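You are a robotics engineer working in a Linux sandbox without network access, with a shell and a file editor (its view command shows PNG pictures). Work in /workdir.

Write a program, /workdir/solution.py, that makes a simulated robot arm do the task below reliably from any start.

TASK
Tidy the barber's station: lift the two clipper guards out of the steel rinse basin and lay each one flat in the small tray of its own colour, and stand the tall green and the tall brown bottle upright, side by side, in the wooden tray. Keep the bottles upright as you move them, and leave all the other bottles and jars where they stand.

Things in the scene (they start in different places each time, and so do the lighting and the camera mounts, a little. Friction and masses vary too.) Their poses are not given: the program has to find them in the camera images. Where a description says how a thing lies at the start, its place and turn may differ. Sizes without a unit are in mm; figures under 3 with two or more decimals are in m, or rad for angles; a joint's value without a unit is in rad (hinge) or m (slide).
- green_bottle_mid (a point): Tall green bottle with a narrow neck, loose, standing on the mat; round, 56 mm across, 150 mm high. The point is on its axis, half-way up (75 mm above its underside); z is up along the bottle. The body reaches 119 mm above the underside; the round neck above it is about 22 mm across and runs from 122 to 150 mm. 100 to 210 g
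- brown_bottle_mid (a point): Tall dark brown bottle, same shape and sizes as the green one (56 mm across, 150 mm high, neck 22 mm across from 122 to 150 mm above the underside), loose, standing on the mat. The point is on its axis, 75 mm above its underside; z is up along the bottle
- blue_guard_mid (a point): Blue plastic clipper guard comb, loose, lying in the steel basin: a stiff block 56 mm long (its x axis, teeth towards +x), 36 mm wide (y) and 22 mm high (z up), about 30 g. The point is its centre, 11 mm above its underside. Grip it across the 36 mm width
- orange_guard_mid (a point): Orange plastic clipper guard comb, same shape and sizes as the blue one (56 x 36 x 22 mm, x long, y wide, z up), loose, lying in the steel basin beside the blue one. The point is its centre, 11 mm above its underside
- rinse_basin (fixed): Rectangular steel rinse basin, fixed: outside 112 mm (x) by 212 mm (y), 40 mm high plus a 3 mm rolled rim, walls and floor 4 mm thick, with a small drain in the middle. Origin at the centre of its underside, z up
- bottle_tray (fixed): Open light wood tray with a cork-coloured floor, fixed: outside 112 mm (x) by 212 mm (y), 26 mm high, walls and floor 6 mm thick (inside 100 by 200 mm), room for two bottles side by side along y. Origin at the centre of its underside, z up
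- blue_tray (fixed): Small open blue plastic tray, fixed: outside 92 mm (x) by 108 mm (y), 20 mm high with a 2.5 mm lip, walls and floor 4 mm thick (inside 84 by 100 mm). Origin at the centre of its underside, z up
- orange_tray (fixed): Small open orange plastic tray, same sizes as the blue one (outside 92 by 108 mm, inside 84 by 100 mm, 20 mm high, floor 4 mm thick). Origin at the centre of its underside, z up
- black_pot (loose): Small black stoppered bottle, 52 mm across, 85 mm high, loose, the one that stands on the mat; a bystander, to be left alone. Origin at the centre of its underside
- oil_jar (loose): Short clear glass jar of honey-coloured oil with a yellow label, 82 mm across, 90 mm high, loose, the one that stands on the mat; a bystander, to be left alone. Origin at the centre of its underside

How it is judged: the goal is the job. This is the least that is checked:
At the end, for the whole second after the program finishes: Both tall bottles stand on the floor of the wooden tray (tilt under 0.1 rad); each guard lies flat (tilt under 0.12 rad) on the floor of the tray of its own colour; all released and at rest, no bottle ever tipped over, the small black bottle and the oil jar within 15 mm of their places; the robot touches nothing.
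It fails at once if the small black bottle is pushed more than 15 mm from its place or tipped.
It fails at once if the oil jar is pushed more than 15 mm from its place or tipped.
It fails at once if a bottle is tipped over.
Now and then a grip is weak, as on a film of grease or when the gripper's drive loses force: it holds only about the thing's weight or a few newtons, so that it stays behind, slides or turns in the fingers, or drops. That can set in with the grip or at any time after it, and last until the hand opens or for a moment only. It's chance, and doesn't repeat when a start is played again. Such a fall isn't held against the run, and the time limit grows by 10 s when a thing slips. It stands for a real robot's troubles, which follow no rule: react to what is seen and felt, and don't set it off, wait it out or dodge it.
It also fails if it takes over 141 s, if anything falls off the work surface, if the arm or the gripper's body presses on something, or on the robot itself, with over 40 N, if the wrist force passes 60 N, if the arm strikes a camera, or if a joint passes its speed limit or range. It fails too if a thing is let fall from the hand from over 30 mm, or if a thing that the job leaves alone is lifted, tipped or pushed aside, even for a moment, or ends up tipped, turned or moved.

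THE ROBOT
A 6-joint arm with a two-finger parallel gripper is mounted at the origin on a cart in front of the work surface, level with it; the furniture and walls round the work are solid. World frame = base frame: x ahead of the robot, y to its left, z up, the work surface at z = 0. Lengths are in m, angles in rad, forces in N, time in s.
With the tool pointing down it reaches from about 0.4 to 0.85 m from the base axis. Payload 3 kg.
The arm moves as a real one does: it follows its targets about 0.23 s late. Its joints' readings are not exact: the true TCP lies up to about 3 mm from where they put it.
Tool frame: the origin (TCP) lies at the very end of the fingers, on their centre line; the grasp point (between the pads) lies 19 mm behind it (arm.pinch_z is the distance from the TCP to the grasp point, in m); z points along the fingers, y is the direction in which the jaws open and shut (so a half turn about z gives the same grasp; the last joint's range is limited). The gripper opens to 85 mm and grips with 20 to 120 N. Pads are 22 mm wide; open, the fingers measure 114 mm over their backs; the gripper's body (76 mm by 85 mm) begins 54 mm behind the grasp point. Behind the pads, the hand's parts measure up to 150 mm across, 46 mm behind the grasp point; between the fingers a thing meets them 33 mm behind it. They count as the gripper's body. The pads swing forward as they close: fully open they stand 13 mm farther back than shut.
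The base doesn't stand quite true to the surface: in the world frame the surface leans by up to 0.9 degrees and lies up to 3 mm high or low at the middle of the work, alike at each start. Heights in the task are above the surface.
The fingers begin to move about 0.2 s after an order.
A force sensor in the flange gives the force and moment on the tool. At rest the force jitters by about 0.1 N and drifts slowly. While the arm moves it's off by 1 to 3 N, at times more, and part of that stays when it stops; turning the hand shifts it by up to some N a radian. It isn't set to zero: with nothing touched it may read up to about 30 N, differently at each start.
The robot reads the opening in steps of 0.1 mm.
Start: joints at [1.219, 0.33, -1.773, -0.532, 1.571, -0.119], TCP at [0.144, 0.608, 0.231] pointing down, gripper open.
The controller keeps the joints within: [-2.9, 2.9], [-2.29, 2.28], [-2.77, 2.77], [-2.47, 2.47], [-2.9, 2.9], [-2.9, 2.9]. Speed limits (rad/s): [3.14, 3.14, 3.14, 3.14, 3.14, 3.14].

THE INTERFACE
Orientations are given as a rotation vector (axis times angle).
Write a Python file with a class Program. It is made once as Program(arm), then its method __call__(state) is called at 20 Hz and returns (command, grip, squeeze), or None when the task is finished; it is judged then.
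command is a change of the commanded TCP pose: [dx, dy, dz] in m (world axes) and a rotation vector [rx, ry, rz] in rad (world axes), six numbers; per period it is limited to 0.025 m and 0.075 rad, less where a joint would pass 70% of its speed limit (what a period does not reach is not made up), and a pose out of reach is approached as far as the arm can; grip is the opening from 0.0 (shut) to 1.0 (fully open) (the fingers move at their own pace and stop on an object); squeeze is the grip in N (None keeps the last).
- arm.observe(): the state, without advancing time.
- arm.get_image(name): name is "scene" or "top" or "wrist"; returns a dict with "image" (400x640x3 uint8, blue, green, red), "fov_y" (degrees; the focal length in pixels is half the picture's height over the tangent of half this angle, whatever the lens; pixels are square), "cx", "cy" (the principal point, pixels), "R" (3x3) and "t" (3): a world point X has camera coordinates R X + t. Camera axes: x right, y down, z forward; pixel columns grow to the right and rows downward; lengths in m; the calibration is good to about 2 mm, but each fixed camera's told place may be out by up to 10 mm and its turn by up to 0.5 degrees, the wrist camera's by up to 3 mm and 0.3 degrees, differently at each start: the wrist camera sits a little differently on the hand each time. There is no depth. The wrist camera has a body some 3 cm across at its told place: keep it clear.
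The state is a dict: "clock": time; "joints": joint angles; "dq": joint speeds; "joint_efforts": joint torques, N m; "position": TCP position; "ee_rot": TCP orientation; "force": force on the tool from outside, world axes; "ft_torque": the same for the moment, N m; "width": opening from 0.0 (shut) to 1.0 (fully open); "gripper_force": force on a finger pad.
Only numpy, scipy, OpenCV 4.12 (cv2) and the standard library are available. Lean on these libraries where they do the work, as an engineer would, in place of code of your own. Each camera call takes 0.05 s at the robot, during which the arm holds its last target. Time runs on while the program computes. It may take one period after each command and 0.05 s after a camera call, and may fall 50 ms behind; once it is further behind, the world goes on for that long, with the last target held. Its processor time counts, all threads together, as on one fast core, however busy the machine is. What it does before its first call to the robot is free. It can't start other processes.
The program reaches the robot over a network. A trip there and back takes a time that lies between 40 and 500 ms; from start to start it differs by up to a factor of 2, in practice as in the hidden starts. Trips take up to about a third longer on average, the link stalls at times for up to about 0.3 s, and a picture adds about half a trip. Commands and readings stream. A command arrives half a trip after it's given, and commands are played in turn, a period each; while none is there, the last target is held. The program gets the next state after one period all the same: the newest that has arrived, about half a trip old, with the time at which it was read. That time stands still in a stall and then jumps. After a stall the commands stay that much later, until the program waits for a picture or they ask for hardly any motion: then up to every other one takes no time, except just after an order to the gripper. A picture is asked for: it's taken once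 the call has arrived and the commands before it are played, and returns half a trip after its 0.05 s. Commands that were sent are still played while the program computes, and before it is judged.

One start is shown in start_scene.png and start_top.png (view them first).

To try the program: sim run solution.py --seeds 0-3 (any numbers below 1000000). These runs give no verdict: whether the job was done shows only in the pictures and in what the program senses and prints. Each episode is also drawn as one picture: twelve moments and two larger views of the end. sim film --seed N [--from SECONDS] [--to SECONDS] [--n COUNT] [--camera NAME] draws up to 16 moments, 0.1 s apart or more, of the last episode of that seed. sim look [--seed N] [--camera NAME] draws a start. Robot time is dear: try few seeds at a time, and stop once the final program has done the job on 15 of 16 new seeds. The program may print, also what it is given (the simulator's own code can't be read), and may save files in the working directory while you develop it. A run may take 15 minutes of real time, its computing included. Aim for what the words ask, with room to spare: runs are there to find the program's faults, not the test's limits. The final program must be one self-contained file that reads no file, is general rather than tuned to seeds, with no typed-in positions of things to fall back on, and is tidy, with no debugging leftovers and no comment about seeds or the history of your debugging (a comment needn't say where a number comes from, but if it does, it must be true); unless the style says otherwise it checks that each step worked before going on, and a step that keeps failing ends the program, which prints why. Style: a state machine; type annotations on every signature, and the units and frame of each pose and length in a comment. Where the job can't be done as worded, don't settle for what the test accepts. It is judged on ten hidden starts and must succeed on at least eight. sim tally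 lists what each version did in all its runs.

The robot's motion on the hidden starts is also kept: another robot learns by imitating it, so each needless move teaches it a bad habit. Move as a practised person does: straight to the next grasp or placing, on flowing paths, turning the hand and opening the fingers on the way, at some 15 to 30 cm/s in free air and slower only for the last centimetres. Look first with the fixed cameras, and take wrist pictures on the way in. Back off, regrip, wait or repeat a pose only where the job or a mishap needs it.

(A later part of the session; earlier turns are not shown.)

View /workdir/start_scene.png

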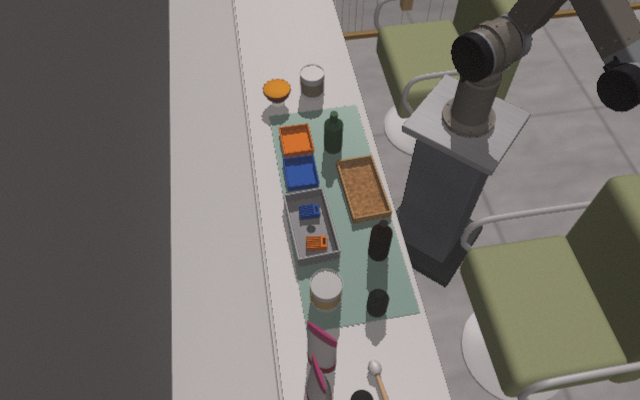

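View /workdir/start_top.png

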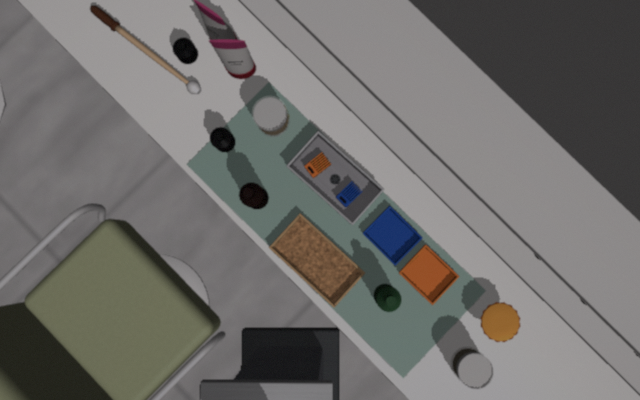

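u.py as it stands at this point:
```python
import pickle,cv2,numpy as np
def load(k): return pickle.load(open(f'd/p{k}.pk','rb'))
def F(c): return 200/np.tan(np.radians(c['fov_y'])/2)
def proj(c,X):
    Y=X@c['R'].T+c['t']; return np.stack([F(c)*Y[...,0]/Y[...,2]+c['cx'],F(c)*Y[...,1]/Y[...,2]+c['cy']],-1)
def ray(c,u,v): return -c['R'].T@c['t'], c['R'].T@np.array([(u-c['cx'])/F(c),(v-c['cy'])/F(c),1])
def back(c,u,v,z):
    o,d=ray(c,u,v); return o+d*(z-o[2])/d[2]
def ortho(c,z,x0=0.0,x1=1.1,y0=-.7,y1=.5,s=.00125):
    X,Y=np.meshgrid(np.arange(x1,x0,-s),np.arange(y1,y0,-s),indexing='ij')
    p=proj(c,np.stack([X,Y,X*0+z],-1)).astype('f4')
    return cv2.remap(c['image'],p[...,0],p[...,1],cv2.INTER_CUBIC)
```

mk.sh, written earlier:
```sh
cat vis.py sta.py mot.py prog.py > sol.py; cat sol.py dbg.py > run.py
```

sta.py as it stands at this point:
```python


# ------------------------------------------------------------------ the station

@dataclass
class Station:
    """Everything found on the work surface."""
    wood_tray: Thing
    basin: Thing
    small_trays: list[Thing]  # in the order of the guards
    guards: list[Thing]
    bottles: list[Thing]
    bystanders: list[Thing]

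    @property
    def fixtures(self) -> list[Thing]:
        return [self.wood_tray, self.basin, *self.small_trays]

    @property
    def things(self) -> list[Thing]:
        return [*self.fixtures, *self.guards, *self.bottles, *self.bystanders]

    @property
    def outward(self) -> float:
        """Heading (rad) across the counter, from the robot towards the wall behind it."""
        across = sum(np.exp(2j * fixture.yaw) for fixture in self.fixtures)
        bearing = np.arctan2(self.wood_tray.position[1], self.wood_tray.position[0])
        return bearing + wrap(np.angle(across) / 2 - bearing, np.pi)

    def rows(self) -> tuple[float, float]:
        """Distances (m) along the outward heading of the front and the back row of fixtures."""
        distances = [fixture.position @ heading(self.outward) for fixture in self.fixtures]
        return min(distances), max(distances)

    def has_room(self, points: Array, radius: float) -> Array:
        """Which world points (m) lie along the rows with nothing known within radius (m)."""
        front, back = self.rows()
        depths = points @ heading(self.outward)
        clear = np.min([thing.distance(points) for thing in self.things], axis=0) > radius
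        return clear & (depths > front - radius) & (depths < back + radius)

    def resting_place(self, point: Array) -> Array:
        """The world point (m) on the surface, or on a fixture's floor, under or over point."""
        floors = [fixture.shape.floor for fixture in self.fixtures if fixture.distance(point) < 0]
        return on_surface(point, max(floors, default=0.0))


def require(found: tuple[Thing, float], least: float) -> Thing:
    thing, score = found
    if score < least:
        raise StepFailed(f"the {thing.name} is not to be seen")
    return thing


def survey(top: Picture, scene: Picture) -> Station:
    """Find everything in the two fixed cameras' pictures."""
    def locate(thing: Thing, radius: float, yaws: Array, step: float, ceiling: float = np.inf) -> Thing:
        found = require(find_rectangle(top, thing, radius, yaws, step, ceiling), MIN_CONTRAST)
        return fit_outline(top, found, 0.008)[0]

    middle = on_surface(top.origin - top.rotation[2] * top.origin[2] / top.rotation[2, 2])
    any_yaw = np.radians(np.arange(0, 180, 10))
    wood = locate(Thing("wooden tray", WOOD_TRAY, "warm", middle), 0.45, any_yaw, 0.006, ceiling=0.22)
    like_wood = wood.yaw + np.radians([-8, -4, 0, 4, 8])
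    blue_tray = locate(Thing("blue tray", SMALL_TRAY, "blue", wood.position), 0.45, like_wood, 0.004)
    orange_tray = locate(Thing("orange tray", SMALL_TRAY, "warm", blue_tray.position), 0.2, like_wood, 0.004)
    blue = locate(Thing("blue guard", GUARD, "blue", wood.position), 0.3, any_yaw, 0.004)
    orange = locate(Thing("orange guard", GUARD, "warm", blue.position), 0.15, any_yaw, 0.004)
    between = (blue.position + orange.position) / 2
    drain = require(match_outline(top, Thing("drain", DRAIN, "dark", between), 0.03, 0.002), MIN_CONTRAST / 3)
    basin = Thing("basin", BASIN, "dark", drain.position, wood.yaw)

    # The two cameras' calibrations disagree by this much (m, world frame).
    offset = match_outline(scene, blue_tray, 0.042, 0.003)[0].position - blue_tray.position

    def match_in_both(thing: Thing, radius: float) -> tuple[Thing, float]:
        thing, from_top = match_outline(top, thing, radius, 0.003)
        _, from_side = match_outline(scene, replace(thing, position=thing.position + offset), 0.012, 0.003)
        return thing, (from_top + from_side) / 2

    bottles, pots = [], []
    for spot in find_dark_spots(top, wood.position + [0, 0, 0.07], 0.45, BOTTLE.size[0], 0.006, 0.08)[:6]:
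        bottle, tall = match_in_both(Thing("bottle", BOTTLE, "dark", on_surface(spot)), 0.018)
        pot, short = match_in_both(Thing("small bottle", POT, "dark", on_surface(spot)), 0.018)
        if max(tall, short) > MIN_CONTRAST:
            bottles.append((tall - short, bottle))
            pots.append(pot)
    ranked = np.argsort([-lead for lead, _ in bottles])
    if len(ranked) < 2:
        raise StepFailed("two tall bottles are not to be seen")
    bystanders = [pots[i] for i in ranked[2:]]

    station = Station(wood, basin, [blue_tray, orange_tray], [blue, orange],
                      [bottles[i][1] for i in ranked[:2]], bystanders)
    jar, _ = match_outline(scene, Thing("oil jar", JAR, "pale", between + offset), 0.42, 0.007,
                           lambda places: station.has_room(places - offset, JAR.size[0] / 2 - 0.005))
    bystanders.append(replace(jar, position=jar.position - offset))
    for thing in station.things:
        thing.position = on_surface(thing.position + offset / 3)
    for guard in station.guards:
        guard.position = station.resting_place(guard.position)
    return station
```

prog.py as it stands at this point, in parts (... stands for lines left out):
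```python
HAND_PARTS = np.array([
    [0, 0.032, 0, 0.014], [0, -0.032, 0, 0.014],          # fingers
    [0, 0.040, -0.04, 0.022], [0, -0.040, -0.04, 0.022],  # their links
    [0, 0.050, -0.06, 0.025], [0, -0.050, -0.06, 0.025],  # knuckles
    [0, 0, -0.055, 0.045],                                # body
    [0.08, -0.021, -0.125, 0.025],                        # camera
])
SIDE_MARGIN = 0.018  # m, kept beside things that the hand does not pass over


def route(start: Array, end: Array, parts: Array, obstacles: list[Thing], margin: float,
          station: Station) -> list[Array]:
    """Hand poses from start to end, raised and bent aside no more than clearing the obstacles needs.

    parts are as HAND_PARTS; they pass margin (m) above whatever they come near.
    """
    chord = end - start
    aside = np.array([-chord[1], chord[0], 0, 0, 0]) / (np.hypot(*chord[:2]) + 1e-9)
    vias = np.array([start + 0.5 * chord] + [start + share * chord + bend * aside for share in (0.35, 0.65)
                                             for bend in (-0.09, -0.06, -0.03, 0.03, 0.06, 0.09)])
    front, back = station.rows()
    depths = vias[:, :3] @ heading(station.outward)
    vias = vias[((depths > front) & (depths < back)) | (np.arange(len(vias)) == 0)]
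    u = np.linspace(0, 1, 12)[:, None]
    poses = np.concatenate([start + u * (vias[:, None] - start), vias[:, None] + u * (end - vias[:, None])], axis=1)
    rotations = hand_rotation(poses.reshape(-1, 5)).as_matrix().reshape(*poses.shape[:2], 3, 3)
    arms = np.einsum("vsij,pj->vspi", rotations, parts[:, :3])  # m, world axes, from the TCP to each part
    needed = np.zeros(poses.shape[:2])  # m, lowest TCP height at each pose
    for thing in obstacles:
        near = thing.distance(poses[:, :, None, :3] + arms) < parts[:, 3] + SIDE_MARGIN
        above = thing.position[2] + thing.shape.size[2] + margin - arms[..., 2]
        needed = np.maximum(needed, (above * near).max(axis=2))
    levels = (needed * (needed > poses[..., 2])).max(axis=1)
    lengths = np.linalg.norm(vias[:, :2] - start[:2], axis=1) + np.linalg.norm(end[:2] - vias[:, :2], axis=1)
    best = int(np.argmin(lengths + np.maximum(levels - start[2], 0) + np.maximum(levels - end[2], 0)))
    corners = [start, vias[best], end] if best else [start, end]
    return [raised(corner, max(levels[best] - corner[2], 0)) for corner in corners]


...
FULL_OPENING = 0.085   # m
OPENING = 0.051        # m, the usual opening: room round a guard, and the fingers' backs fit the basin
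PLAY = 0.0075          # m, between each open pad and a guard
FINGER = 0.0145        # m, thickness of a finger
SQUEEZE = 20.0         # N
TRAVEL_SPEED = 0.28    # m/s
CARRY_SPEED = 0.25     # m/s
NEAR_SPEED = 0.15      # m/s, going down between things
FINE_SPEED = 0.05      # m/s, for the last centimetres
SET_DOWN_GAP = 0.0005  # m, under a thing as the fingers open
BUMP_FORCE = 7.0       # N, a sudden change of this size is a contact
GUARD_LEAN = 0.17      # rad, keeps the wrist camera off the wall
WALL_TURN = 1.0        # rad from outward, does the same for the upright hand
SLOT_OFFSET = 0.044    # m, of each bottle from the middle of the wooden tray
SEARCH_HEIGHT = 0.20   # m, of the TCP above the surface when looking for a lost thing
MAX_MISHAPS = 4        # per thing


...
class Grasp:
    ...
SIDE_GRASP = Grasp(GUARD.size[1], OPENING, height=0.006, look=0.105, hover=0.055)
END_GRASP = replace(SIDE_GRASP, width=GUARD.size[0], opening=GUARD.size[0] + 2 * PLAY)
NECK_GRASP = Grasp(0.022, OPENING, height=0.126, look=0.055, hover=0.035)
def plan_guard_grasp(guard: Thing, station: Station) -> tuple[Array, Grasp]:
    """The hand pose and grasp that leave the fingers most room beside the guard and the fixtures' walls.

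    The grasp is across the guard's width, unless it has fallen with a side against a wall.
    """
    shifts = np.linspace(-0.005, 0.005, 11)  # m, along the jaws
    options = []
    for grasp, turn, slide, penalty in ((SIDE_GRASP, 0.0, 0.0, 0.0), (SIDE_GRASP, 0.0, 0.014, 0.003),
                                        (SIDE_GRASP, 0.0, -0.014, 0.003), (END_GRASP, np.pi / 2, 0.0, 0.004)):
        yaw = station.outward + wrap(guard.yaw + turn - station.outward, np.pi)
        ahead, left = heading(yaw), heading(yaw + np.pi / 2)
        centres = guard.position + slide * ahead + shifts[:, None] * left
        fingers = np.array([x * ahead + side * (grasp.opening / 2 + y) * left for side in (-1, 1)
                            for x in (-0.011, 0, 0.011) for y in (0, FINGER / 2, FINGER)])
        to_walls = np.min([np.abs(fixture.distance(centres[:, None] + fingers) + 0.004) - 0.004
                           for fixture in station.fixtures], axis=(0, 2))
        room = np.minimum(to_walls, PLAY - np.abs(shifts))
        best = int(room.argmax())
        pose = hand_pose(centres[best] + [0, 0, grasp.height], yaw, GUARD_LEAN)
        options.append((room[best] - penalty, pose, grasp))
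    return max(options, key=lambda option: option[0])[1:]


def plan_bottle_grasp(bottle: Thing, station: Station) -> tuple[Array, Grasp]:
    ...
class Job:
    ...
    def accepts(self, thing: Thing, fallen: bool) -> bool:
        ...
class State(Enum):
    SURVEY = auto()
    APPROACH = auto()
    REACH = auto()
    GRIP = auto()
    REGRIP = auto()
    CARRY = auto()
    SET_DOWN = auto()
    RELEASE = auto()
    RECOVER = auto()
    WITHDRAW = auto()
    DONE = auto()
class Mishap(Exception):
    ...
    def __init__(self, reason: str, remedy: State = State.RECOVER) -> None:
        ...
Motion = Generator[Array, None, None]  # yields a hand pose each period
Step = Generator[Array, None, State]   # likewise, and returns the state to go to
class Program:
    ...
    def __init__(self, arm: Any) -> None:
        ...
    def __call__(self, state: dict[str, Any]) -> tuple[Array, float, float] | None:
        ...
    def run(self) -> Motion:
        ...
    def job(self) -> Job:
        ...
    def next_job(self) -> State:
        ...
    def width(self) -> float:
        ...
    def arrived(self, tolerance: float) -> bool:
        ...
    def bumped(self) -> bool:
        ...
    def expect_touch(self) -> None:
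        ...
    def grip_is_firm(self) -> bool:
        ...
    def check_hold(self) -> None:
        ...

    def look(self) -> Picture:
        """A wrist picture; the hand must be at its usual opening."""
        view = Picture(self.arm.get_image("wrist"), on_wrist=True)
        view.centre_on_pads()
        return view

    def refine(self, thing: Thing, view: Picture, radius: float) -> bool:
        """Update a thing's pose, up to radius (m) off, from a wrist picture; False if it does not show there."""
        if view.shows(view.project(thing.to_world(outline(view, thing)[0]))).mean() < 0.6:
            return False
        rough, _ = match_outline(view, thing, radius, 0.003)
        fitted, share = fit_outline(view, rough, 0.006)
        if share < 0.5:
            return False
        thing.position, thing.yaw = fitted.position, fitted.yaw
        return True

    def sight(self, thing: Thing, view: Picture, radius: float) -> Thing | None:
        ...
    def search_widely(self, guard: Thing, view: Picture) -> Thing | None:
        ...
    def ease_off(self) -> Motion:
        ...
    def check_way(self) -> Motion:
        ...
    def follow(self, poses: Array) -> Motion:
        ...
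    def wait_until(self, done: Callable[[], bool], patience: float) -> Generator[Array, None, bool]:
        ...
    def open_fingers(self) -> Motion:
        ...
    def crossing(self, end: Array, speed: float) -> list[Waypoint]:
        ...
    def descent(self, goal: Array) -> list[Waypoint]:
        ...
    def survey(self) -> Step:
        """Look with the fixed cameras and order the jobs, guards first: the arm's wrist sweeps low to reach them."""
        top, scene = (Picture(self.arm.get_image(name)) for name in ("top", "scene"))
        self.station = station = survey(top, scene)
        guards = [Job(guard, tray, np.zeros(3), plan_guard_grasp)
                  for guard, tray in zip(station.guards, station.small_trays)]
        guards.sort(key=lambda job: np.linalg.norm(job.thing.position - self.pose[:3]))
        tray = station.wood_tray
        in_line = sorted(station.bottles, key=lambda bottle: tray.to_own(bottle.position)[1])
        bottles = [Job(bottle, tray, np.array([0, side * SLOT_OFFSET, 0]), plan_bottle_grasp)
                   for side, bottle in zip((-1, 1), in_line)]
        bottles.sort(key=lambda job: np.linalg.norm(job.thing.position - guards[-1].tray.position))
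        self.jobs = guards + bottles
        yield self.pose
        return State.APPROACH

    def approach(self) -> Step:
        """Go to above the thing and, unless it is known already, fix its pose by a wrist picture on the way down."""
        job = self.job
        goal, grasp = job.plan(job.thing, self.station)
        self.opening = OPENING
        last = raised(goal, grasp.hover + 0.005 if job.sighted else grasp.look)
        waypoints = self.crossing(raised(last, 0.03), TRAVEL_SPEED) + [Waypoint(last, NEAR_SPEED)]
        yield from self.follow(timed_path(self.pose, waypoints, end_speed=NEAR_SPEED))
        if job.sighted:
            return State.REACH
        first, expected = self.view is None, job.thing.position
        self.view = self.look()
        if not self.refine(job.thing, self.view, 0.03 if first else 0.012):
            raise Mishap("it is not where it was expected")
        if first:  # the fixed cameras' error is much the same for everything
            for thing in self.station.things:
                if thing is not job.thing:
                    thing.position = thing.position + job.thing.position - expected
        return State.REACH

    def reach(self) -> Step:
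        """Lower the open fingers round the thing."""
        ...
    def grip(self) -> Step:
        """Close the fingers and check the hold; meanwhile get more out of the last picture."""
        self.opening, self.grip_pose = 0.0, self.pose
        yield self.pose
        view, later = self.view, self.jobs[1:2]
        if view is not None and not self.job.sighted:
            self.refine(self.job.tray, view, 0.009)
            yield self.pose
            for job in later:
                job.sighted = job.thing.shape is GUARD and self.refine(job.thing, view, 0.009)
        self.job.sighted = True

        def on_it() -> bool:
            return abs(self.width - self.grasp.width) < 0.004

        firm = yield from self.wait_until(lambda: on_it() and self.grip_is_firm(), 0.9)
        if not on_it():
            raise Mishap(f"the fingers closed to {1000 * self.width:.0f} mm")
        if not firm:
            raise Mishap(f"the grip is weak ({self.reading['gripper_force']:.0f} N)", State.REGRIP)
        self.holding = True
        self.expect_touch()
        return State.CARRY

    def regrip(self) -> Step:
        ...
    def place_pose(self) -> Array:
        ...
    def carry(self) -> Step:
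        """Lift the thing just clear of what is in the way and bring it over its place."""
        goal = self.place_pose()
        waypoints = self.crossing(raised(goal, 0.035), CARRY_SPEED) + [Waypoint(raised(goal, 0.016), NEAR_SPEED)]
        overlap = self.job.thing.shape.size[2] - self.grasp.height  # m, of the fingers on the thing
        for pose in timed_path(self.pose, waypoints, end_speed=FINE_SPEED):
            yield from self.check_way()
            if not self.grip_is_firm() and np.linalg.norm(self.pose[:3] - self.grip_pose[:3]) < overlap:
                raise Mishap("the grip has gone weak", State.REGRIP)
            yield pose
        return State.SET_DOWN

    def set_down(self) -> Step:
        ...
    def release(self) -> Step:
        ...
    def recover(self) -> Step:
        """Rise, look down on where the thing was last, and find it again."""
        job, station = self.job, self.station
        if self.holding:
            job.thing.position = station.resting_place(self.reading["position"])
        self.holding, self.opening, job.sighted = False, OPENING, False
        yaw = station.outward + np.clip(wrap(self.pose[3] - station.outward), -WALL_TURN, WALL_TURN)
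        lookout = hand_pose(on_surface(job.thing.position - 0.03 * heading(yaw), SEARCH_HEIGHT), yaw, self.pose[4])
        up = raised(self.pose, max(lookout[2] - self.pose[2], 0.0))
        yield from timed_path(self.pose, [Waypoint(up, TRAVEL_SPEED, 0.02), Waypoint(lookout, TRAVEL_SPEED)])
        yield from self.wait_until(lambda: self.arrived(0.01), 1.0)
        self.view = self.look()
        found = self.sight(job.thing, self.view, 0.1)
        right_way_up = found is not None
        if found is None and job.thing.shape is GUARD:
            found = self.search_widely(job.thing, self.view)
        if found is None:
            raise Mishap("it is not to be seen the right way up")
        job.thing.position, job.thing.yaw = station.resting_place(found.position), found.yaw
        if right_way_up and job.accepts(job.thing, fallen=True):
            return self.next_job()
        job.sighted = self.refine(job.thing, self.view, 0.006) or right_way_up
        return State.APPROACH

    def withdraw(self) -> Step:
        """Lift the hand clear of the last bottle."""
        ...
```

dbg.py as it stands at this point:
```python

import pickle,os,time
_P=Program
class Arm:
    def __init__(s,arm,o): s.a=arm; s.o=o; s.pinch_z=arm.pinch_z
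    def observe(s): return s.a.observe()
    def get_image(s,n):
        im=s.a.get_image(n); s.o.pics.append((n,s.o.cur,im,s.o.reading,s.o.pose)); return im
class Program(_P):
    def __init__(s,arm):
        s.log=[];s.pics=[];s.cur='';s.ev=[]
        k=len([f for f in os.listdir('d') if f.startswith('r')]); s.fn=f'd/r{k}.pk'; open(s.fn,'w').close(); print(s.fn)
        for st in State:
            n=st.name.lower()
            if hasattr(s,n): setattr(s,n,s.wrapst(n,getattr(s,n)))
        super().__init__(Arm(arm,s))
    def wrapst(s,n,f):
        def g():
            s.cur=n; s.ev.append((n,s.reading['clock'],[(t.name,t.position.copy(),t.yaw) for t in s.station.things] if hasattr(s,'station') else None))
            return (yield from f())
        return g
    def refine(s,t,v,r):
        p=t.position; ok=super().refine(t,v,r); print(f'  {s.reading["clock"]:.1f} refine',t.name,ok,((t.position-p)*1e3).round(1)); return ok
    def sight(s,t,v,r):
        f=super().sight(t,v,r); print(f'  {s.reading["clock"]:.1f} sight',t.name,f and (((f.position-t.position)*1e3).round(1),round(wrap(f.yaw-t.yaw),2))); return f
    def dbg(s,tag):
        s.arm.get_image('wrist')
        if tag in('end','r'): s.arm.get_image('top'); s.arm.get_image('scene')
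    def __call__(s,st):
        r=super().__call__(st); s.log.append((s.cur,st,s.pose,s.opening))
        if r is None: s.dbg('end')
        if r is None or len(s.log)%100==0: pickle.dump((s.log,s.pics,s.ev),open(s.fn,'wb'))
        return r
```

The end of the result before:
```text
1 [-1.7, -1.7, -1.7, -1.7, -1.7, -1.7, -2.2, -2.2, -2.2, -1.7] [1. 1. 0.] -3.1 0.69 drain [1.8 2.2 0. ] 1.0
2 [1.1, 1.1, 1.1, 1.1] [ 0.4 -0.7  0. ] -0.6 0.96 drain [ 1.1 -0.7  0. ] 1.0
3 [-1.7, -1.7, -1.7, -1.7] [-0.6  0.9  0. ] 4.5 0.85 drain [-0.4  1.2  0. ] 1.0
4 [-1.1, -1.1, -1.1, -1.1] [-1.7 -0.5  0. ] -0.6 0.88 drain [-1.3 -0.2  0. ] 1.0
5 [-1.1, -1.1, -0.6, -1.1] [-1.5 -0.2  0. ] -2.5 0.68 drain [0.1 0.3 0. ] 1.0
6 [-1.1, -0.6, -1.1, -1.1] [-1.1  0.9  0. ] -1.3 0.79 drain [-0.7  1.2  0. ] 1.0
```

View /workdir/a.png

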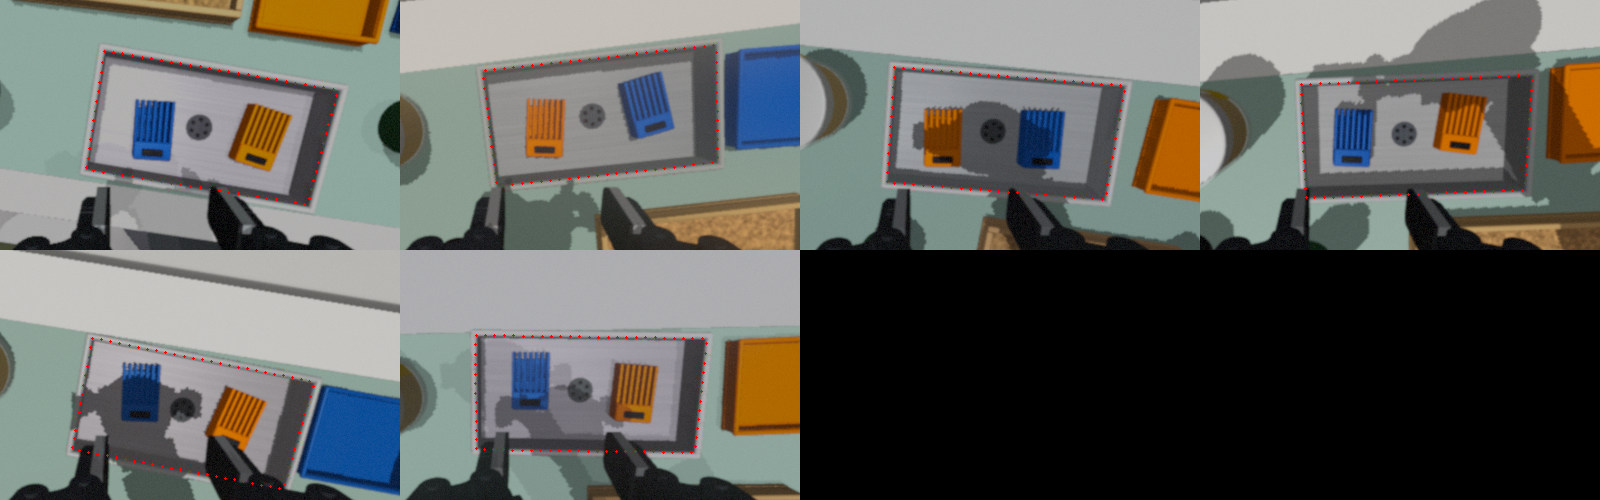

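```bash
cd /workdir; python3 - <<'E'
def rep(s,a,b,n=1):
    assert s.count(a)>=1,a
    return s.replace(a,b)
s=open('sta.py').read()
s=rep(s,'require(match_outline(top, Thing("drain", DRAIN, "dark", between), 0.03, 0.002), MIN_CONTRAST / 3)','match_outline(top, Thing("drain", DRAIN, "dark", between), 0.02, 0.002)[0]')
s=rep(s,"bottles.append((tall - short, bottle))","bottles.append((tall - short / 2, bottle))")
s=rep(s,'''def require(found: tuple[Thing, float], least: float) -> Thing:
    thing, score = found
    if score < least:
        raise StepFailed(f"the {thing.name} is not to be seen")
    return thing


''','')
s=rep(s,'''        found = require(find_rectangle(top, thing, radius, yaws, step, ceiling), MIN_CONTRAST)
''','''        found, contrast = find_rectangle(top, thing, radius, yaws, step, ceiling)
        if contrast < MIN_CONTRAST:
            raise StepFailed(f"the {thing.name} is not to be seen")
''')
open('sta.py','w').write(s)
s=open('prog.py').read()
s=rep(s,'''def route(''','''def hand_room(pose: Array, things: list[Thing]) -> float:
    """The least sideways gap (m) between the hand at that pose and the things that reach up to its parts."""
    centres = pose[:3] + hand_rotation(pose).apply(HAND_PARTS[:, :3])
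    return min(np.min(thing.distance(centres) - HAND_PARTS[:, 3], initial=np.inf,
                      where=centres[:, 2] < thing.position[2] + thing.shape.size[2]) for thing in things)


def route(''')
s=rep(s,"        options.append((room[best] - penalty, pose, grasp))","        options.append((min(room[best], hand_room(pose, station.bottles + station.bystanders)) - penalty, pose, grasp))")
s=rep(s,'''    def refine(self, thing: Thing, view: Picture, radius: float) -> bool:
        """Update a thing's pose, up to radius (m) off, from a wrist picture; False if it does not show there."""
        if view.shows(view.project(thing.to_world(outline(view, thing)[0]))).mean() < 0.6:
''','''    def refine(self, thing: Thing, view: Picture, radius: float, in_sight: float = 0.6) -> bool:
        """Update a thing's pose, up to radius (m) off, from a wrist picture.

        Returns False, and leaves the pose, unless the share in_sight of its silhouette shows and fits.
        """
        if view.shows(view.project(thing.to_world(outline(view, thing)[0]))).mean() < in_sight:
''')
s=rep(s,"        if share < 0.5:\n            return False\n        thing.position","        if share < 0.8 * in_sight:\n            return False\n        thing.position")
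s=rep(s,"self.refine(self.job.tray, view, 0.009)","self.refine(self.job.tray, view, 0.009, in_sight=1.0)")
s=rep(s,'''thing.position + job.thing.position - expected
''','''thing.position + job.thing.position - expected
            basin, share = fit_outline(self.view, self.station.basin, 0.012)
            if share > 0.6 and np.linalg.norm(basin.position - self.station.basin.position) < 0.005:
                self.station.basin = basin
''')
s=rep(s,"        overlap = self.job.thing.shape.size[2] - self.grasp.height  # m, of the fingers on the thing\n","")
s=rep(s,"self.grip_pose[:3]) < overlap:","self.grip_pose[:3]) < PUT_BACK_RISE:")
s=rep(s,"GUARD_LEAN = ","PUT_BACK_RISE = 0.024  # m, commanded; so early in a lift the lagging fingers are still on the thing\nGUARD_LEAN = ")
s=rep(s,'''        self.station = station = survey(top, scene)
''','''        try:
            station = survey(top, scene)
        except StepFailed as failure:
            print(f"In the top camera {failure}; trying the scene camera")
            station = survey(scene, top)
        self.station = station
''')
s=rep(s,'''or right_way_up
        return State.APPROACH''','''or right_way_up
        if job.thing.shape is GUARD:  # a bottle that leaves the hand no room goes first
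            goal, _ = job.plan(job.thing, station)
            self.jobs.sort(key=lambda other: other.thing.shape is GUARD or hand_room(goal, [other.thing]) > 0.003)
        return State.APPROACH''')
open('prog.py','w').write(s)
s=open('dbg.py').read()
s=s.replace("def refine(s,t,v,r):","def refine(s,t,v,r,**k):").replace("refine(t,v,r)","refine(t,v,r,**k)")
open('dbg.py','w').write(s)
E
sh mk.sh; cat > t11.py <<'E'
from sol import *
import u
for k in range(16):
    d=u.load(k); A=survey(Picture(d['top']),Picture(d['scene']))
    try: B=survey(Picture(d['scene']),Picture(d['top']))
    except StepFailed as e: print(e); continue
    e=[np.linalg.norm(a.position-b.position) for a,b in zip(A.fixtures+A.guards,B.fixtures+B.guards)]+[min(np.linalg.norm(a.position-b.position) for b in B.bottles) for a in A.bottles]
    G=[plan_guard_grasp(g,A) for g in A.guards]
    print(k,(np.array(e)*1e3).round(),[(g[1] is SIDE_GRASP,round(float(np.linalg.norm((g[0][:3]-t.position)[:2])*1e3),1),round(float(hand_room(g[0],A.bottles+A.bystanders))*1e3)) for g,t in zip(G,A.guards)])
E
python3 t11.py; cat sol.py
```

```text
0 [ 9. 10.  0.  9.  7.  7. 20. 18.] [(True, 0.0, 70), (True, 0.0, 158)]
1 [12.  8.  7.  8.  8.  7.  8. 21.] [(True, 0.0, 150), (True, 0.0, 47)]
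2 [  7.   7.   6.   6.   6.   6. 422.   7.] [(True, 0.0, 107), (True, 0.0, 38)]
3 [ 4.  5.  6.  5.  6.  7. 23.  5.] [(True, 1.0, 23), (True, 0.0, 125)]
4 [  2.   6.   5.   2.   5.   3.   6. 444.] [(True, 0.0, 52), (True, 0.0, 151)]
5 [10.  2.  5.  6.  5.  2. 38. 18.] [(True, 0.0, 64), (True, 1.0, 71)]
6 [  9.   2.   4.   3.   2.   2.   9. 443.] [(True, 0.0, 85), (True, 2.0, 62)]
7 [  5.   4.   4.   3.   2.   1. 429.  17.] [(True, 0.0, 123), (True, 0.0, 58)]
8 [11.  5.  5.  4.  3.  3. 18. 18.] [(True, 0.0, 75), (True, 0.0, 55)]
9 [ 6.  4.  4.  4.  2.  4. 22.  7.] [(True, 0.0, 51), (True, 1.0, 38)]
10 [  8.   8.   2.   6.   5.   6.   4. 412.] [(True, 0.0, 111), (True, 0.0, 22)]
11 [  6.   2.   4.   3.   4.   6.  26. 400.] [(True, 0.0, 43), (True, 0.0, 68)]
12 [ 5.  3.  4.  3.  2.  3. 17. 21.] [(True, 2.0, 38), (True, 0.0, 138)]
13 [ 1.  3.  4.  5.  5.  6. 13. 28.] [(True, 1.0, 24), (True, 2.0, 115)]
14 [ 6.  5.  3.  7.  2.  1. 26. 13.] [(True, 1.0, 72), (True, 0.0, 53)]
15 [ 5.  2.  3.  1.  2.  3. 24. 11.] [(True, 0.0, 24), (True, 0.0, 71)]
"""Tidy the barber's station: guards into their trays, tall bottles into the wooden tray.

Units are m, rad, N and s. Poses are in the world (= base) frame unless a comment
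says "tool frame", "own frame" (origin at the centre of a thing's underside, z up)
or "px" (picture columns and rows).
"""
from __future__ import annotations

from collections import deque
from dataclasses import dataclass, replace
from enum import Enum, auto
from typing import Any, Callable, Generator

import cv2
import numpy as np
from scipy.optimize import least_squares
from scipy.spatial.transform import Rotation

Array = np.ndarray
cv2.setNumThreads(1)


class StepFailed(Exception):
    """A step cannot be completed; the message says why."""


def heading(yaw: float) -> Array:
    """Horizontal unit vector (world frame) at the angle yaw (rad) from the x axis."""
    return np.array([np.cos(yaw), np.sin(yaw), 0.0])


def wrap(angle: float, period: float = 2 * np.pi) -> float:
    """The angle (rad) brought within half a period of zero."""
    return (angle + period / 2) % period - period / 2


# ------------------------------------------------------------------ things

def box_points(length: float, width: float, z0: float, z1: float) -> Array:
    """Corners (m, own frame) of a box between the heights z0 and z1."""
    return np.array([[x * length / 2, y * width / 2, z]
                     for z in (z0, z1) for x, y in ((1, 1), (-1, 1), (-1, -1), (1, -1))])


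def round_points(diameter: float, z0: float, z1: float) -> Array:
    """Rim points (m, own frame) of an upright cylinder between the heights z0 and z1."""
    angles = np.linspace(0, 2 * np.pi, 36, endpoint=False)
    return np.array([[diameter / 2 * np.cos(a), diameter / 2 * np.sin(a), z]
                     for z in (z0, z1) for a in angles])


@dataclass(frozen=True, eq=False)
class Shape:
    size: tuple[float, float, float]  # m, along x, y, z of the own frame
    parts: tuple[Array, ...]          # convex parts as points, m, own frame
    is_round: bool = False
    floor: float = 0.0                # m, a tray's floor above its underside


GUARD = Shape((0.056, 0.036, 0.022), (box_points(0.056, 0.036, 0, 0.021),))
SMALL_TRAY = Shape((0.095, 0.111, 0.023), (box_points(0.093, 0.109, 0, 0.022),), floor=0.004)
WOOD_TRAY = Shape((0.112, 0.212, 0.026), (box_points(0.112, 0.212, 0, 0.026),), floor=0.006)
BASIN = Shape((0.118, 0.218, 0.043), (box_points(0.104, 0.203, 0.042, 0.042),), floor=0.004)  # inner rim
DRAIN = Shape((0.025, 0.025, 0.005), (round_points(0.025, 0.005, 0.005),), True)
BOTTLE = Shape((0.056, 0.056, 0.150),
               (np.vstack([round_points(0.056, 0, 0.100), round_points(0.026, 0.119, 0.119)]),
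                round_points(0.022, 0.122, 0.150)), True)
POT = Shape((0.052, 0.052, 0.085), (round_points(0.052, 0, 0.060), round_points(0.024, 0.065, 0.085)), True)
JAR = Shape((0.082, 0.082, 0.090), (round_points(0.082, 0.090, 0.090),), True)  # the lid


def on_surface(point: Array, height: float = 0.0) -> Array:
    """The world point (m) at that x and y and at height (m) above the work surface.

    The plane is the base's lean to the surface, calibrated by touching it with the fingers.
    """
    return np.array([point[0], point[1], 0.0061 - 0.0052 * point[0] - 0.0079 * point[1] + height])


@dataclass(eq=False)
class Thing:
    name: str
    shape: Shape
    colour: str      # key of COLOUR_CUES
    position: Array  # m, world frame, centre of the underside
    yaw: float = 0.0  # rad, own x axis from world x

    def to_world(self, points: Array) -> Array:
        """Points (m) from the own frame to the world frame."""
        c, s = np.cos(self.yaw), np.sin(self.yaw)
        return points @ np.array([[c, s, 0], [-s, c, 0], [0, 0, 1]]) + self.position

    def to_own(self, points: Array) -> Array:
        """Points (m) from the world frame to the own frame."""
        c, s = np.cos(self.yaw), np.sin(self.yaw)
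        return (points - self.position) @ np.array([[c, -s, 0], [s, c, 0], [0, 0, 1]])

    def distance(self, points: Array) -> Array:
        """Horizontal distance (m, negative inside) of world points from the footprint."""
        own = self.to_own(points)[..., :2]
        if self.shape.is_round:
            return np.linalg.norm(own, axis=-1) - self.shape.size[0] / 2
        beyond = np.abs(own) - np.array(self.shape.size[:2]) / 2
        return np.linalg.norm(np.maximum(beyond, 0), axis=-1) + np.minimum(beyond.max(axis=-1), 0)


# ------------------------------------------------------------------ vision

# Each cue maps the blue, green and red levels to a value that is high on things of that colour.
COLOUR_CUES: dict[str, Callable[[Array, Array, Array], Array]] = {
    "blue": lambda b, g, r: np.maximum(b - np.maximum(g, r), 0) / (b + g + 20),
    "warm": lambda b, g, r: np.maximum(np.minimum(r - b, 3 * (r - g)), 0) / (r + b + 40),
    "bright blue": lambda b, g, r: np.sqrt(np.maximum(b - r, 10)),
    "bright warm": lambda b, g, r: np.sqrt(np.maximum(r - b, 10)),
    "dark": lambda b, g, r: -0.25 * np.log(np.maximum(r, b) + 15),
    "pale": lambda b, g, r: 0.25 * np.log(np.minimum(r, b) + 15) + (r - g) / (r + g + 20),
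}


MIN_CONTRAST = 0.06  # of a cue, between a thing and what is round it
MIN_LIKENESS = 0.6   # correlation with a guard's face
MIN_EDGE = 0.012     # fall of a cue per px at an edge

# The hand in the wrist picture at its usual opening, with the camera at its told place.
HAND_SKYLINE = np.array([[120, 400], [210, 290], [275, 240], [313, 240], [316, 300], [345, 342],
                         [396, 342], [398, 240], [440, 240], [560, 300], [640, 340]])  # px, its upper edge
PAD_COLUMNS = (306, 405)    # px, the pads' inner edges
PAD_ROWS = slice(254, 274)  # px, where those edges show
PAD_DEPTH = 0.163           # m, of the pads in front of the camera


class Picture:
    """A camera picture with its calibration."""

    def __init__(self, shot: dict[str, Any], on_wrist: bool = False) -> None:
        self.on_wrist = on_wrist
        self.image: Array = shot["image"]
        self.rotation: Array = np.asarray(shot["R"])  # world frame to camera frame
        self.origin: Array = -self.rotation.T @ shot["t"]  # m, world frame
        self.focal: float = self.image.shape[0] / 2 / np.tan(np.radians(shot["fov_y"]) / 2)  # px
        self.centre: Array = np.array([shot["cx"], shot["cy"]])  # px
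        self.cues: dict[str, Array] = {}

    def cue(self, colour: str) -> Array:
        if colour not in self.cues:
            smooth = cv2.GaussianBlur(self.image.astype(np.float32), (3, 3), 0.7)
            self.cues[colour] = COLOUR_CUES[colour](*cv2.split(smooth))
        return self.cues[colour]

    def project(self, points: Array) -> Array:
        """World points (m) to px."""
        seen = (points - self.origin) @ self.rotation.T
        return self.focal * seen[..., :2] / np.maximum(seen[..., 2:], 1e-3) + self.centre

    def centre_on_pads(self) -> None:
        """Correct the wrist camera's sideways mounting error by where the pads appear."""
        profile = self.cue("dark")[PAD_ROWS].mean(axis=0)
        slope = cv2.GaussianBlur(np.gradient(profile)[None], (0, 0), 1.0)[0]
        shifts = np.arange(-8, 9)  # px
        shift = shifts[np.argmax(slope[PAD_COLUMNS[1] + shifts] - slope[PAD_COLUMNS[0] + shifts])]
        self.origin = self.origin - self.rotation[0] * shift * PAD_DEPTH / self.focal

    def shows(self, pixels: Array) -> Array:
        """Which of the (n, 2) px lie inside the picture and are not hidden by the hand."""
        inside = np.all((pixels >= 4) & (pixels <= np.array(self.image.shape[1::-1]) - 5), axis=1)
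        if not self.on_wrist:
            return inside
        return inside & (pixels[:, 1] < np.interp(pixels[:, 0], *HAND_SKYLINE.T))

    def sample(self, colour: str, pixels: Array) -> Array:
        """A cue's values at an (m, n, 2) array of px."""
        return cv2.remap(self.cue(colour), pixels.astype(np.float32), None, cv2.INTER_LINEAR,
                         borderMode=cv2.BORDER_REPLICATE)

    def plan_view(self, colour: str, centre: Array, yaw: float, cells: int, step: float) -> Array:
        """A cue on a level square grid round centre (m, world frame), step (m) a cell.

        Columns run along the heading yaw (rad), rows to the left of it.
        """
        along, left = heading(yaw) * step, heading(yaw + np.pi / 2) * step
        corner = centre - (cells // 2) * (along + left) - self.origin
        lens = np.array([[self.focal, 0, self.centre[0]], [0, self.focal, self.centre[1]], [0, 0, 1]])
        homography = lens @ self.rotation @ np.column_stack([along, left, corner])
        return cv2.warpPerspective(self.cue(colour), homography, (cells, cells),
                                   flags=cv2.INTER_LINEAR | cv2.WARP_INVERSE_MAP,
                                   borderMode=cv2.BORDER_REPLICATE)


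def grid_points(centre: Array, yaw: float, cells: int, step: float) -> Array:
    """World points (m) of the cells of Picture.plan_view."""
    ticks = (np.arange(cells) - cells // 2) * step
    return centre + ticks[None, :, None] * heading(yaw) + ticks[:, None, None] * heading(yaw + np.pi / 2)


def find_rectangle(picture: Picture, thing: Thing, radius: float, yaws: Array, step: float,
                   ceiling: float = np.inf) -> tuple[Thing, float]:
    """The place within radius (m) and the yaw where the thing stands out most, and by how much.

    The cue is clipped at ceiling, so that a more vivid neighbour does not outshine the thing.
    """
    length, width, height = thing.shape.size
    lift = np.array([0, 0, 0.7 * height])
    inner = tuple(2 * round(side / step / 2 - 0.5) + 1 for side in (length, width))  # cells
    reach_x, reach_y = inner[0] // 2 + 2, inner[1] // 2 + 2  # cells from the centre to the strips beside it
    border = max(reach_x, reach_y) + 1
    cells = 2 * (round(radius / step) + border) + 1

    def shifted(values: Array, dx: int, dy: int) -> Array:
        return values[border + dy:cells - border + dy, border + dx:cells - border + dx]

    best, best_score = thing, -np.inf
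    for yaw in yaws:
        view = np.minimum(picture.plan_view(thing.colour, thing.position + lift, yaw, cells, step), ceiling)
        ends, flanks = cv2.blur(view, (3, inner[1])), cv2.blur(view, (inner[0], 3))
        strips = np.array([shifted(ends, reach_x, 0), shifted(ends, -reach_x, 0),
                           shifted(flanks, 0, reach_y), shifted(flanks, 0, -reach_y)])
        score = shifted(cv2.blur(view, inner), 0, 0) - (strips.mean(axis=0) + strips.max(axis=0)) / 2
        _, peak, _, cell = cv2.minMaxLoc(score)
        if peak > best_score:
            along, left = (np.array(cell) + border - cells // 2) * step
            position = thing.position + along * heading(yaw) + left * heading(yaw + np.pi / 2)
            best, best_score = replace(thing, position=position, yaw=float(yaw)), peak
    return best, best_score


def outline(picture: Picture, thing: Thing, count: int = 72) -> tuple[Array, Array]:
    """Points on the thing's silhouette (m, own frame) and their outward normals (px)."""
    hulls = []
    for part in thing.shape.parts:
        pixels = picture.project(thing.to_world(part))
        order = cv2.convexHull(pixels.astype(np.float32), returnPoints=False)[:, 0]
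        hulls.append((part[order], pixels[order]))
    lengths = [np.linalg.norm(np.roll(px, -1, axis=0) - px, axis=1) for _, px in hulls]
    spacing = lengths[0].sum() / count
    points, normals = [], []
    for (corners, pixels), sides in zip(hulls, lengths):
        starts = np.concatenate([[0], np.cumsum(sides)])
        stations = np.arange(spacing / 2, starts[-1], spacing)
        this = np.searchsorted(starts, stations, side="right") - 1
        following = (this + 1) % len(corners)
        fraction = ((stations - starts[this]) / sides[this])[:, None]
        side = pixels[following] - pixels[this]
        spots = pixels[this] + fraction * side
        free = np.ones(len(spots), bool)
        for _, other in hulls:
            if other is not pixels:
                edges, gaps = np.roll(other, -1, axis=0) - other, spots[:, None] - other
                free &= (edges[:, 0] * gaps[..., 1] - edges[:, 1] * gaps[..., 0]).min(axis=1) < 0
        points.append((corners[this] + fraction * (corners[following] - corners[this]))[free])
        normals.append((np.column_stack([side[:, 1], -side[:, 0]]) / sides[this, None])[free])
    return np.vstack(points), np.vstack(normals)


def match_outline(picture: Picture, thing: Thing, radius: float, step: float,
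                  allowed: Callable[[Array], Array] | None = None) -> tuple[Thing, float]:
    """The place within radius (m) where the cue drops most across the silhouette, and that drop.

    allowed, if given, tells which of some world points (m) may be the place.
    """
    points, normals = outline(picture, thing, 40)
    cells = 2 * round(radius / step) + 1
    places = grid_points(thing.position, 0.0, cells, step).reshape(-1, 3)
    if allowed is not None:
        places = places[allowed(places)]
    middle = np.array([0, 0, points[:, 2].mean()])
    shifts = picture.project(places + middle) - picture.project(thing.position + middle)
    pixels = picture.project(thing.to_world(points)) + shifts[:, None]
    across = normals * max(1.5, step * picture.focal / np.linalg.norm(thing.position - picture.origin))
    drop = picture.sample(thing.colour, pixels - across) - picture.sample(thing.colour, pixels + across)
    score = (np.sign(drop) * np.sqrt(np.abs(drop))).mean(axis=1)
    best = int(score.argmax())
    return replace(thing, position=places[best]), float(score[best] * abs(score[best]))


def find_dark_spots(picture: Picture, centre: Array, radius: float, diameter: float, step: float,
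< truncated lines 292-772 >
...rance)

    def bumped(self) -> bool:
        """Whether the wrist force has just jumped; its slow drift does not count."""
        earlier = np.median(list(self.forces)[:6], axis=0)
        jump = np.linalg.norm(self.forces[-1] - earlier)
        return bool(jump > BUMP_FORCE and self.reading["clock"] > self.touching_until)

    def expect_touch(self) -> None:
        """Taking hold or letting go changes the wrist force for a moment."""
        self.touching_until = self.reading["clock"] + 1.0

    def grip_is_firm(self) -> bool:
        return self.reading["gripper_force"] > 0.6 * SQUEEZE

    def check_hold(self) -> None:
        if self.holding and self.width < self.grasp.width - 0.006:
            raise Mishap("it slipped out of the fingers")

    def look(self) -> Picture:
        """A wrist picture; the hand must be at its usual opening."""
        view = Picture(self.arm.get_image("wrist"), on_wrist=True)
        view.centre_on_pads()
        return view

    def refine(self, thing: Thing, view: Picture, radius: float, in_sight: float = 0.6) -> bool:
        """Update a thing's pose, up to radius (m) off, from a wrist picture.

        Returns False, and leaves the pose, unless the share in_sight of its silhouette shows and fits.
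        """
        if view.shows(view.project(thing.to_world(outline(view, thing)[0]))).mean() < in_sight:
            return False
        rough, _ = match_outline(view, thing, radius, 0.003)
        fitted, share = fit_outline(view, rough, 0.006)
        if share < 0.8 * in_sight:
            return False
        thing.position, thing.yaw = fitted.position, fitted.yaw
        return True

    def sight(self, thing: Thing, view: Picture, radius: float) -> Thing | None:
        """The thing, the right way up, within radius (m) of where it was thought to be, if it shows there."""
        if thing.shape is BOTTLE:
            others = [other for other in self.station.bottles + self.station.bystanders
                      if other is not self.job.thing]
            rough, contrast = match_outline(view, thing, radius, 0.003, lambda places: np.min(
                [other.distance(places) for other in others], axis=0) > 0.015)
            found, share = fit_outline(view, replace(rough, position=self.station.resting_place(rough.position)), 0.008)
            return found if contrast > MIN_CONTRAST / 2 and share > 0.5 else None
        turns = np.arange(0, 360, 6) if radius > 0.02 else np.array([-5, 0, 5, 175, 180, 185])  # degrees
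        found, likeness = find_guard_face(view, thing, radius, thing.yaw + np.radians(turns))
        return found if likeness > MIN_LIKENESS else None

    def search_widely(self, guard: Thing, view: Picture) -> Thing | None:
        """A guard found by its colour alone, in the wrist picture or else by the fixed cameras."""
        for camera in ("wrist", "top", "scene"):
            picture = view if camera == "wrist" else Picture(self.arm.get_image(camera))
            found, contrast = find_rectangle(picture, guard, 0.25, np.radians(np.arange(0, 180, 10)), 0.004)
            if contrast > 2 * MIN_CONTRAST:
                return found
        return None

    # -------------------------------------------------------------- moves

    def ease_off(self) -> Motion:
        """Take back the commanded motion that the arm has not made yet."""
        here = np.concatenate([self.reading["position"], self.pose[3:]])
        yield from np.linspace(self.pose, here, int(np.linalg.norm(here - self.pose) / 0.02) + 2)[1:]
        self.expect_touch()

    def check_way(self) -> Motion:
        """Break off the move if the load is lost or the hand meets something."""
        self.check_hold()
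        if self.bumped():
            yield from self.ease_off()
            raise Mishap("the hand bumped into something", State.CARRY if self.holding else State.RECOVER)

    def follow(self, poses: Array) -> Motion:
        for pose in poses:
            yield from self.check_way()
            yield pose

    def wait_until(self, done: Callable[[], bool], patience: float) -> Generator[Array, None, bool]:
        """Hold the pose until done, for patience (s) at most; returns whether it was done."""
        for _ in range(round(patience / PERIOD)):
            if done():
                return True
            yield self.pose
        return done()

    def open_fingers(self) -> Motion:
        self.holding, self.opening = False, self.grasp.opening
        if not (yield from self.wait_until(lambda: self.width > self.grasp.width + 0.003, 2.0)):
            raise StepFailed("the fingers do not open")
        self.expect_touch()

    def crossing(self, end: Array, speed: float) -> list[Waypoint]:
        """Waypoints up from here, across whatever is in the way, and to above the hand pose end."""
        thing = self.job.thing
        parts, obstacles, margin, blend = HAND_PARTS, self.station.things, 0.018, 0.045
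        if self.holding:
            radius = np.linalg.norm(thing.shape.parts[0][:, :2], axis=1).max()
            parts = np.vstack([parts, [0, 0, self.grasp.height, radius]])
            obstacles = [other for other in obstacles if other is not thing]
            # The load clears everything even if it slides to the very ends of the fingers.
            margin, blend = thing.shape.size[2] - self.grasp.height, 0.028
        start = raised(self.pose, 0.035 if self.holding or self.pose[2] < 0.17 else 0.0)
        corners = route(start, end, parts, obstacles, margin, self.station)
        rise = corners[0][2] - self.pose[2]
        return ([Waypoint(corners[0], speed, min(blend, 0.5 * rise))] * bool(rise > 0.002)
                + [Waypoint(via, speed, 0.06) for via in corners[1:-1]] + [Waypoint(corners[-1], speed, blend)])

    def descent(self, goal: Array) -> list[Waypoint]:
        """Waypoints for going straight down to the hand pose goal."""
        return [Waypoint(raised(goal, 0.012), NEAR_SPEED), Waypoint(goal, FINE_SPEED)]

    # -------------------------------------------------------------- states

    def survey(self) -> Step:
        """Look with the fixed cameras and order the jobs, guards first: the arm's wrist sweeps low to reach them."""
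        top, scene = (Picture(self.arm.get_image(name)) for name in ("top", "scene"))
        try:
            station = survey(top, scene)
        except StepFailed as failure:
            print(f"In the top camera {failure}; trying the scene camera")
            station = survey(scene, top)
        self.station = station
        guards = [Job(guard, tray, np.zeros(3), plan_guard_grasp)
                  for guard, tray in zip(station.guards, station.small_trays)]
        guards.sort(key=lambda job: np.linalg.norm(job.thing.position - self.pose[:3]))
        tray = station.wood_tray
        in_line = sorted(station.bottles, key=lambda bottle: tray.to_own(bottle.position)[1])
        bottles = [Job(bottle, tray, np.array([0, side * SLOT_OFFSET, 0]), plan_bottle_grasp)
                   for side, bottle in zip((-1, 1), in_line)]
        bottles.sort(key=lambda job: np.linalg.norm(job.thing.position - guards[-1].tray.position))
        self.jobs = guards + bottles
        yield self.pose
        return State.APPROACH

    def approach(self) -> Step:
        """Go to above the thing and, unless it is known already, fix its pose by a wrist picture on the way down."""
        job = self.job
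        goal, grasp = job.plan(job.thing, self.station)
        self.opening = OPENING
        last = raised(goal, grasp.hover + 0.005 if job.sighted else grasp.look)
        waypoints = self.crossing(raised(last, 0.03), TRAVEL_SPEED) + [Waypoint(last, NEAR_SPEED)]
        yield from self.follow(timed_path(self.pose, waypoints, end_speed=NEAR_SPEED))
        if job.sighted:
            return State.REACH
        first, expected = self.view is None, job.thing.position
        self.view = self.look()
        if not self.refine(job.thing, self.view, 0.03 if first else 0.012):
            raise Mishap("it is not where it was expected")
        if first:  # the fixed cameras' error is much the same for everything
            for thing in self.station.things:
                if thing is not job.thing:
                    thing.position = thing.position + job.thing.position - expected
            basin, share = fit_outline(self.view, self.station.basin, 0.012)
            if share > 0.6 and np.linalg.norm(basin.position - self.station.basin.position) < 0.005:
                self.station.basin = basin
        return State.REACH

    def reach(self) -> Step:
        """Lower the open fingers round the thing."""
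        goal, self.grasp = self.job.plan(self.job.thing, self.station)
        self.opening = self.grasp.opening
        waypoints = [Waypoint(raised(goal, self.grasp.hover), NEAR_SPEED, 0.02), *self.descent(goal)]
        yield from self.follow(timed_path(self.pose, waypoints, start_speed=NEAR_SPEED))
        yield from self.wait_until(lambda: self.arrived(0.007) or self.bumped(), 1.5)
        yield from self.check_way()
        if not self.arrived(0.007):
            raise Mishap("the fingers did not get down round it")
        return State.GRIP

    def grip(self) -> Step:
        """Close the fingers and check the hold; meanwhile get more out of the last picture."""
        self.opening, self.grip_pose = 0.0, self.pose
        yield self.pose
        view, later = self.view, self.jobs[1:2]
        if view is not None and not self.job.sighted:
            self.refine(self.job.tray, view, 0.009, in_sight=1.0)
            yield self.pose
            for job in later:
                job.sighted = job.thing.shape is GUARD and self.refine(job.thing, view, 0.009)
        self.job.sighted = True

        def on_it() -> bool:
            return abs(self.width - self.grasp.width) < 0.004

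        firm = yield from self.wait_until(lambda: on_it() and self.grip_is_firm(), 0.9)
        if not on_it():
            raise Mishap(f"the fingers closed to {1000 * self.width:.0f} mm")
        if not firm:
            raise Mishap(f"the grip is weak ({self.reading['gripper_force']:.0f} N)", State.REGRIP)
        self.holding = True
        self.expect_touch()
        return State.CARRY

    def regrip(self) -> Step:
        """Put the thing back down if it is off the ground, and open the fingers for a fresh grip."""
        self.expect_touch()
        yield from self.follow(timed_path(self.pose, [Waypoint(self.grip_pose, NEAR_SPEED)], start_speed=NEAR_SPEED))
        yield from self.wait_until(lambda: self.arrived(0.003), 0.8)
        self.check_hold()
        yield from self.open_fingers()
        return State.GRIP

    def place_pose(self) -> Array:
        """The hand pose in which the held thing is at its place in the tray."""
        job = self.job
        place = on_surface(job.tray.to_world(job.slot), job.tray.shape.floor + self.grasp.height + SET_DOWN_GAP)
        turn = 0.0 if job.thing.shape.is_round else wrap(job.tray.yaw - self.pose[3], np.pi)
        return hand_pose(place, self.pose[3] + turn, self.pose[4])

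    def carry(self) -> Step:
        """Lift the thing just clear of what is in the way and bring it over its place."""
        goal = self.place_pose()
        waypoints = self.crossing(raised(goal, 0.035), CARRY_SPEED) + [Waypoint(raised(goal, 0.016), NEAR_SPEED)]
        for pose in timed_path(self.pose, waypoints, end_speed=FINE_SPEED):
            yield from self.check_way()
            if not self.grip_is_firm() and np.linalg.norm(self.pose[:3] - self.grip_pose[:3]) < PUT_BACK_RISE:
                raise Mishap("the grip has gone weak", State.REGRIP)
            yield pose
        return State.SET_DOWN

    def set_down(self) -> Step:
        """Lower the thing to the tray's floor. One that has slid down in the fingers touches sooner."""
        for pose in timed_path(self.pose, [Waypoint(self.place_pose(), FINE_SPEED)], start_speed=FINE_SPEED):
            self.check_hold()
            if self.bumped():
                break
            yield pose
        yield from self.wait_until(lambda: self.arrived(0.004) or self.bumped(), 1.5)
        self.check_hold()
        if self.bumped():
            self.opening = self.grasp.opening
            yield from self.ease_off()
        return State.RELEASE

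    def release(self) -> Step:
        """Let go, and see that the thing is in its tray."""
        job = self.job
        yield from self.open_fingers()
        job.thing.position = self.station.resting_place(self.pose[:3])
        job.thing.yaw = self.pose[3] + np.pi / 2 * (self.grasp is END_GRASP)
        seen = self.sight(job.thing, Picture(self.arm.get_image("wrist"), on_wrist=True), 0.018)
        if seen is None or not job.accepts(seen, fallen=False):
            raise Mishap("it is not seen in its place")
        return self.next_job()

    def recover(self) -> Step:
        """Rise, look down on where the thing was last, and find it again."""
        job, station = self.job, self.station
        if self.holding:
            job.thing.position = station.resting_place(self.reading["position"])
        self.holding, self.opening, job.sighted = False, OPENING, False
        yaw = station.outward + np.clip(wrap(self.pose[3] - station.outward), -WALL_TURN, WALL_TURN)
        lookout = hand_pose(on_surface(job.thing.position - 0.03 * heading(yaw), SEARCH_HEIGHT), yaw, self.pose[4])
        up = raised(self.pose, max(lookout[2] - self.pose[2], 0.0))
        yield from timed_path(self.pose, [Waypoint(up, TRAVEL_SPEED, 0.02), Waypoint(lookout, TRAVEL_SPEED)])
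        yield from self.wait_until(lambda: self.arrived(0.01), 1.0)
        self.view = self.look()
        found = self.sight(job.thing, self.view, 0.1)
        right_way_up = found is not None
        if found is None and job.thing.shape is GUARD:
            found = self.search_widely(job.thing, self.view)
        if found is None:
            raise Mishap("it is not to be seen the right way up")
        job.thing.position, job.thing.yaw = station.resting_place(found.position), found.yaw
        if right_way_up and job.accepts(job.thing, fallen=True):
            return self.next_job()
        job.sighted = self.refine(job.thing, self.view, 0.006) or right_way_up
        if job.thing.shape is GUARD:  # a bottle that leaves the hand no room goes first
            goal, _ = job.plan(job.thing, station)
            self.jobs.sort(key=lambda other: other.thing.shape is GUARD or hand_room(goal, [other.thing]) > 0.003)
        return State.APPROACH

    def withdraw(self) -> Step:
        """Lift the hand clear of the last bottle."""
        clear = raised(self.pose, max(on_surface(self.pose, SEARCH_HEIGHT)[2] - self.pose[2], 0.001))
        yield from timed_path(self.pose, [Waypoint(clear, NEAR_SPEED)])
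        if not (yield from self.wait_until(lambda: self.arrived(0.01), 1.5)):
            raise StepFailed("the hand does not come clear")
        return State.DONE
```

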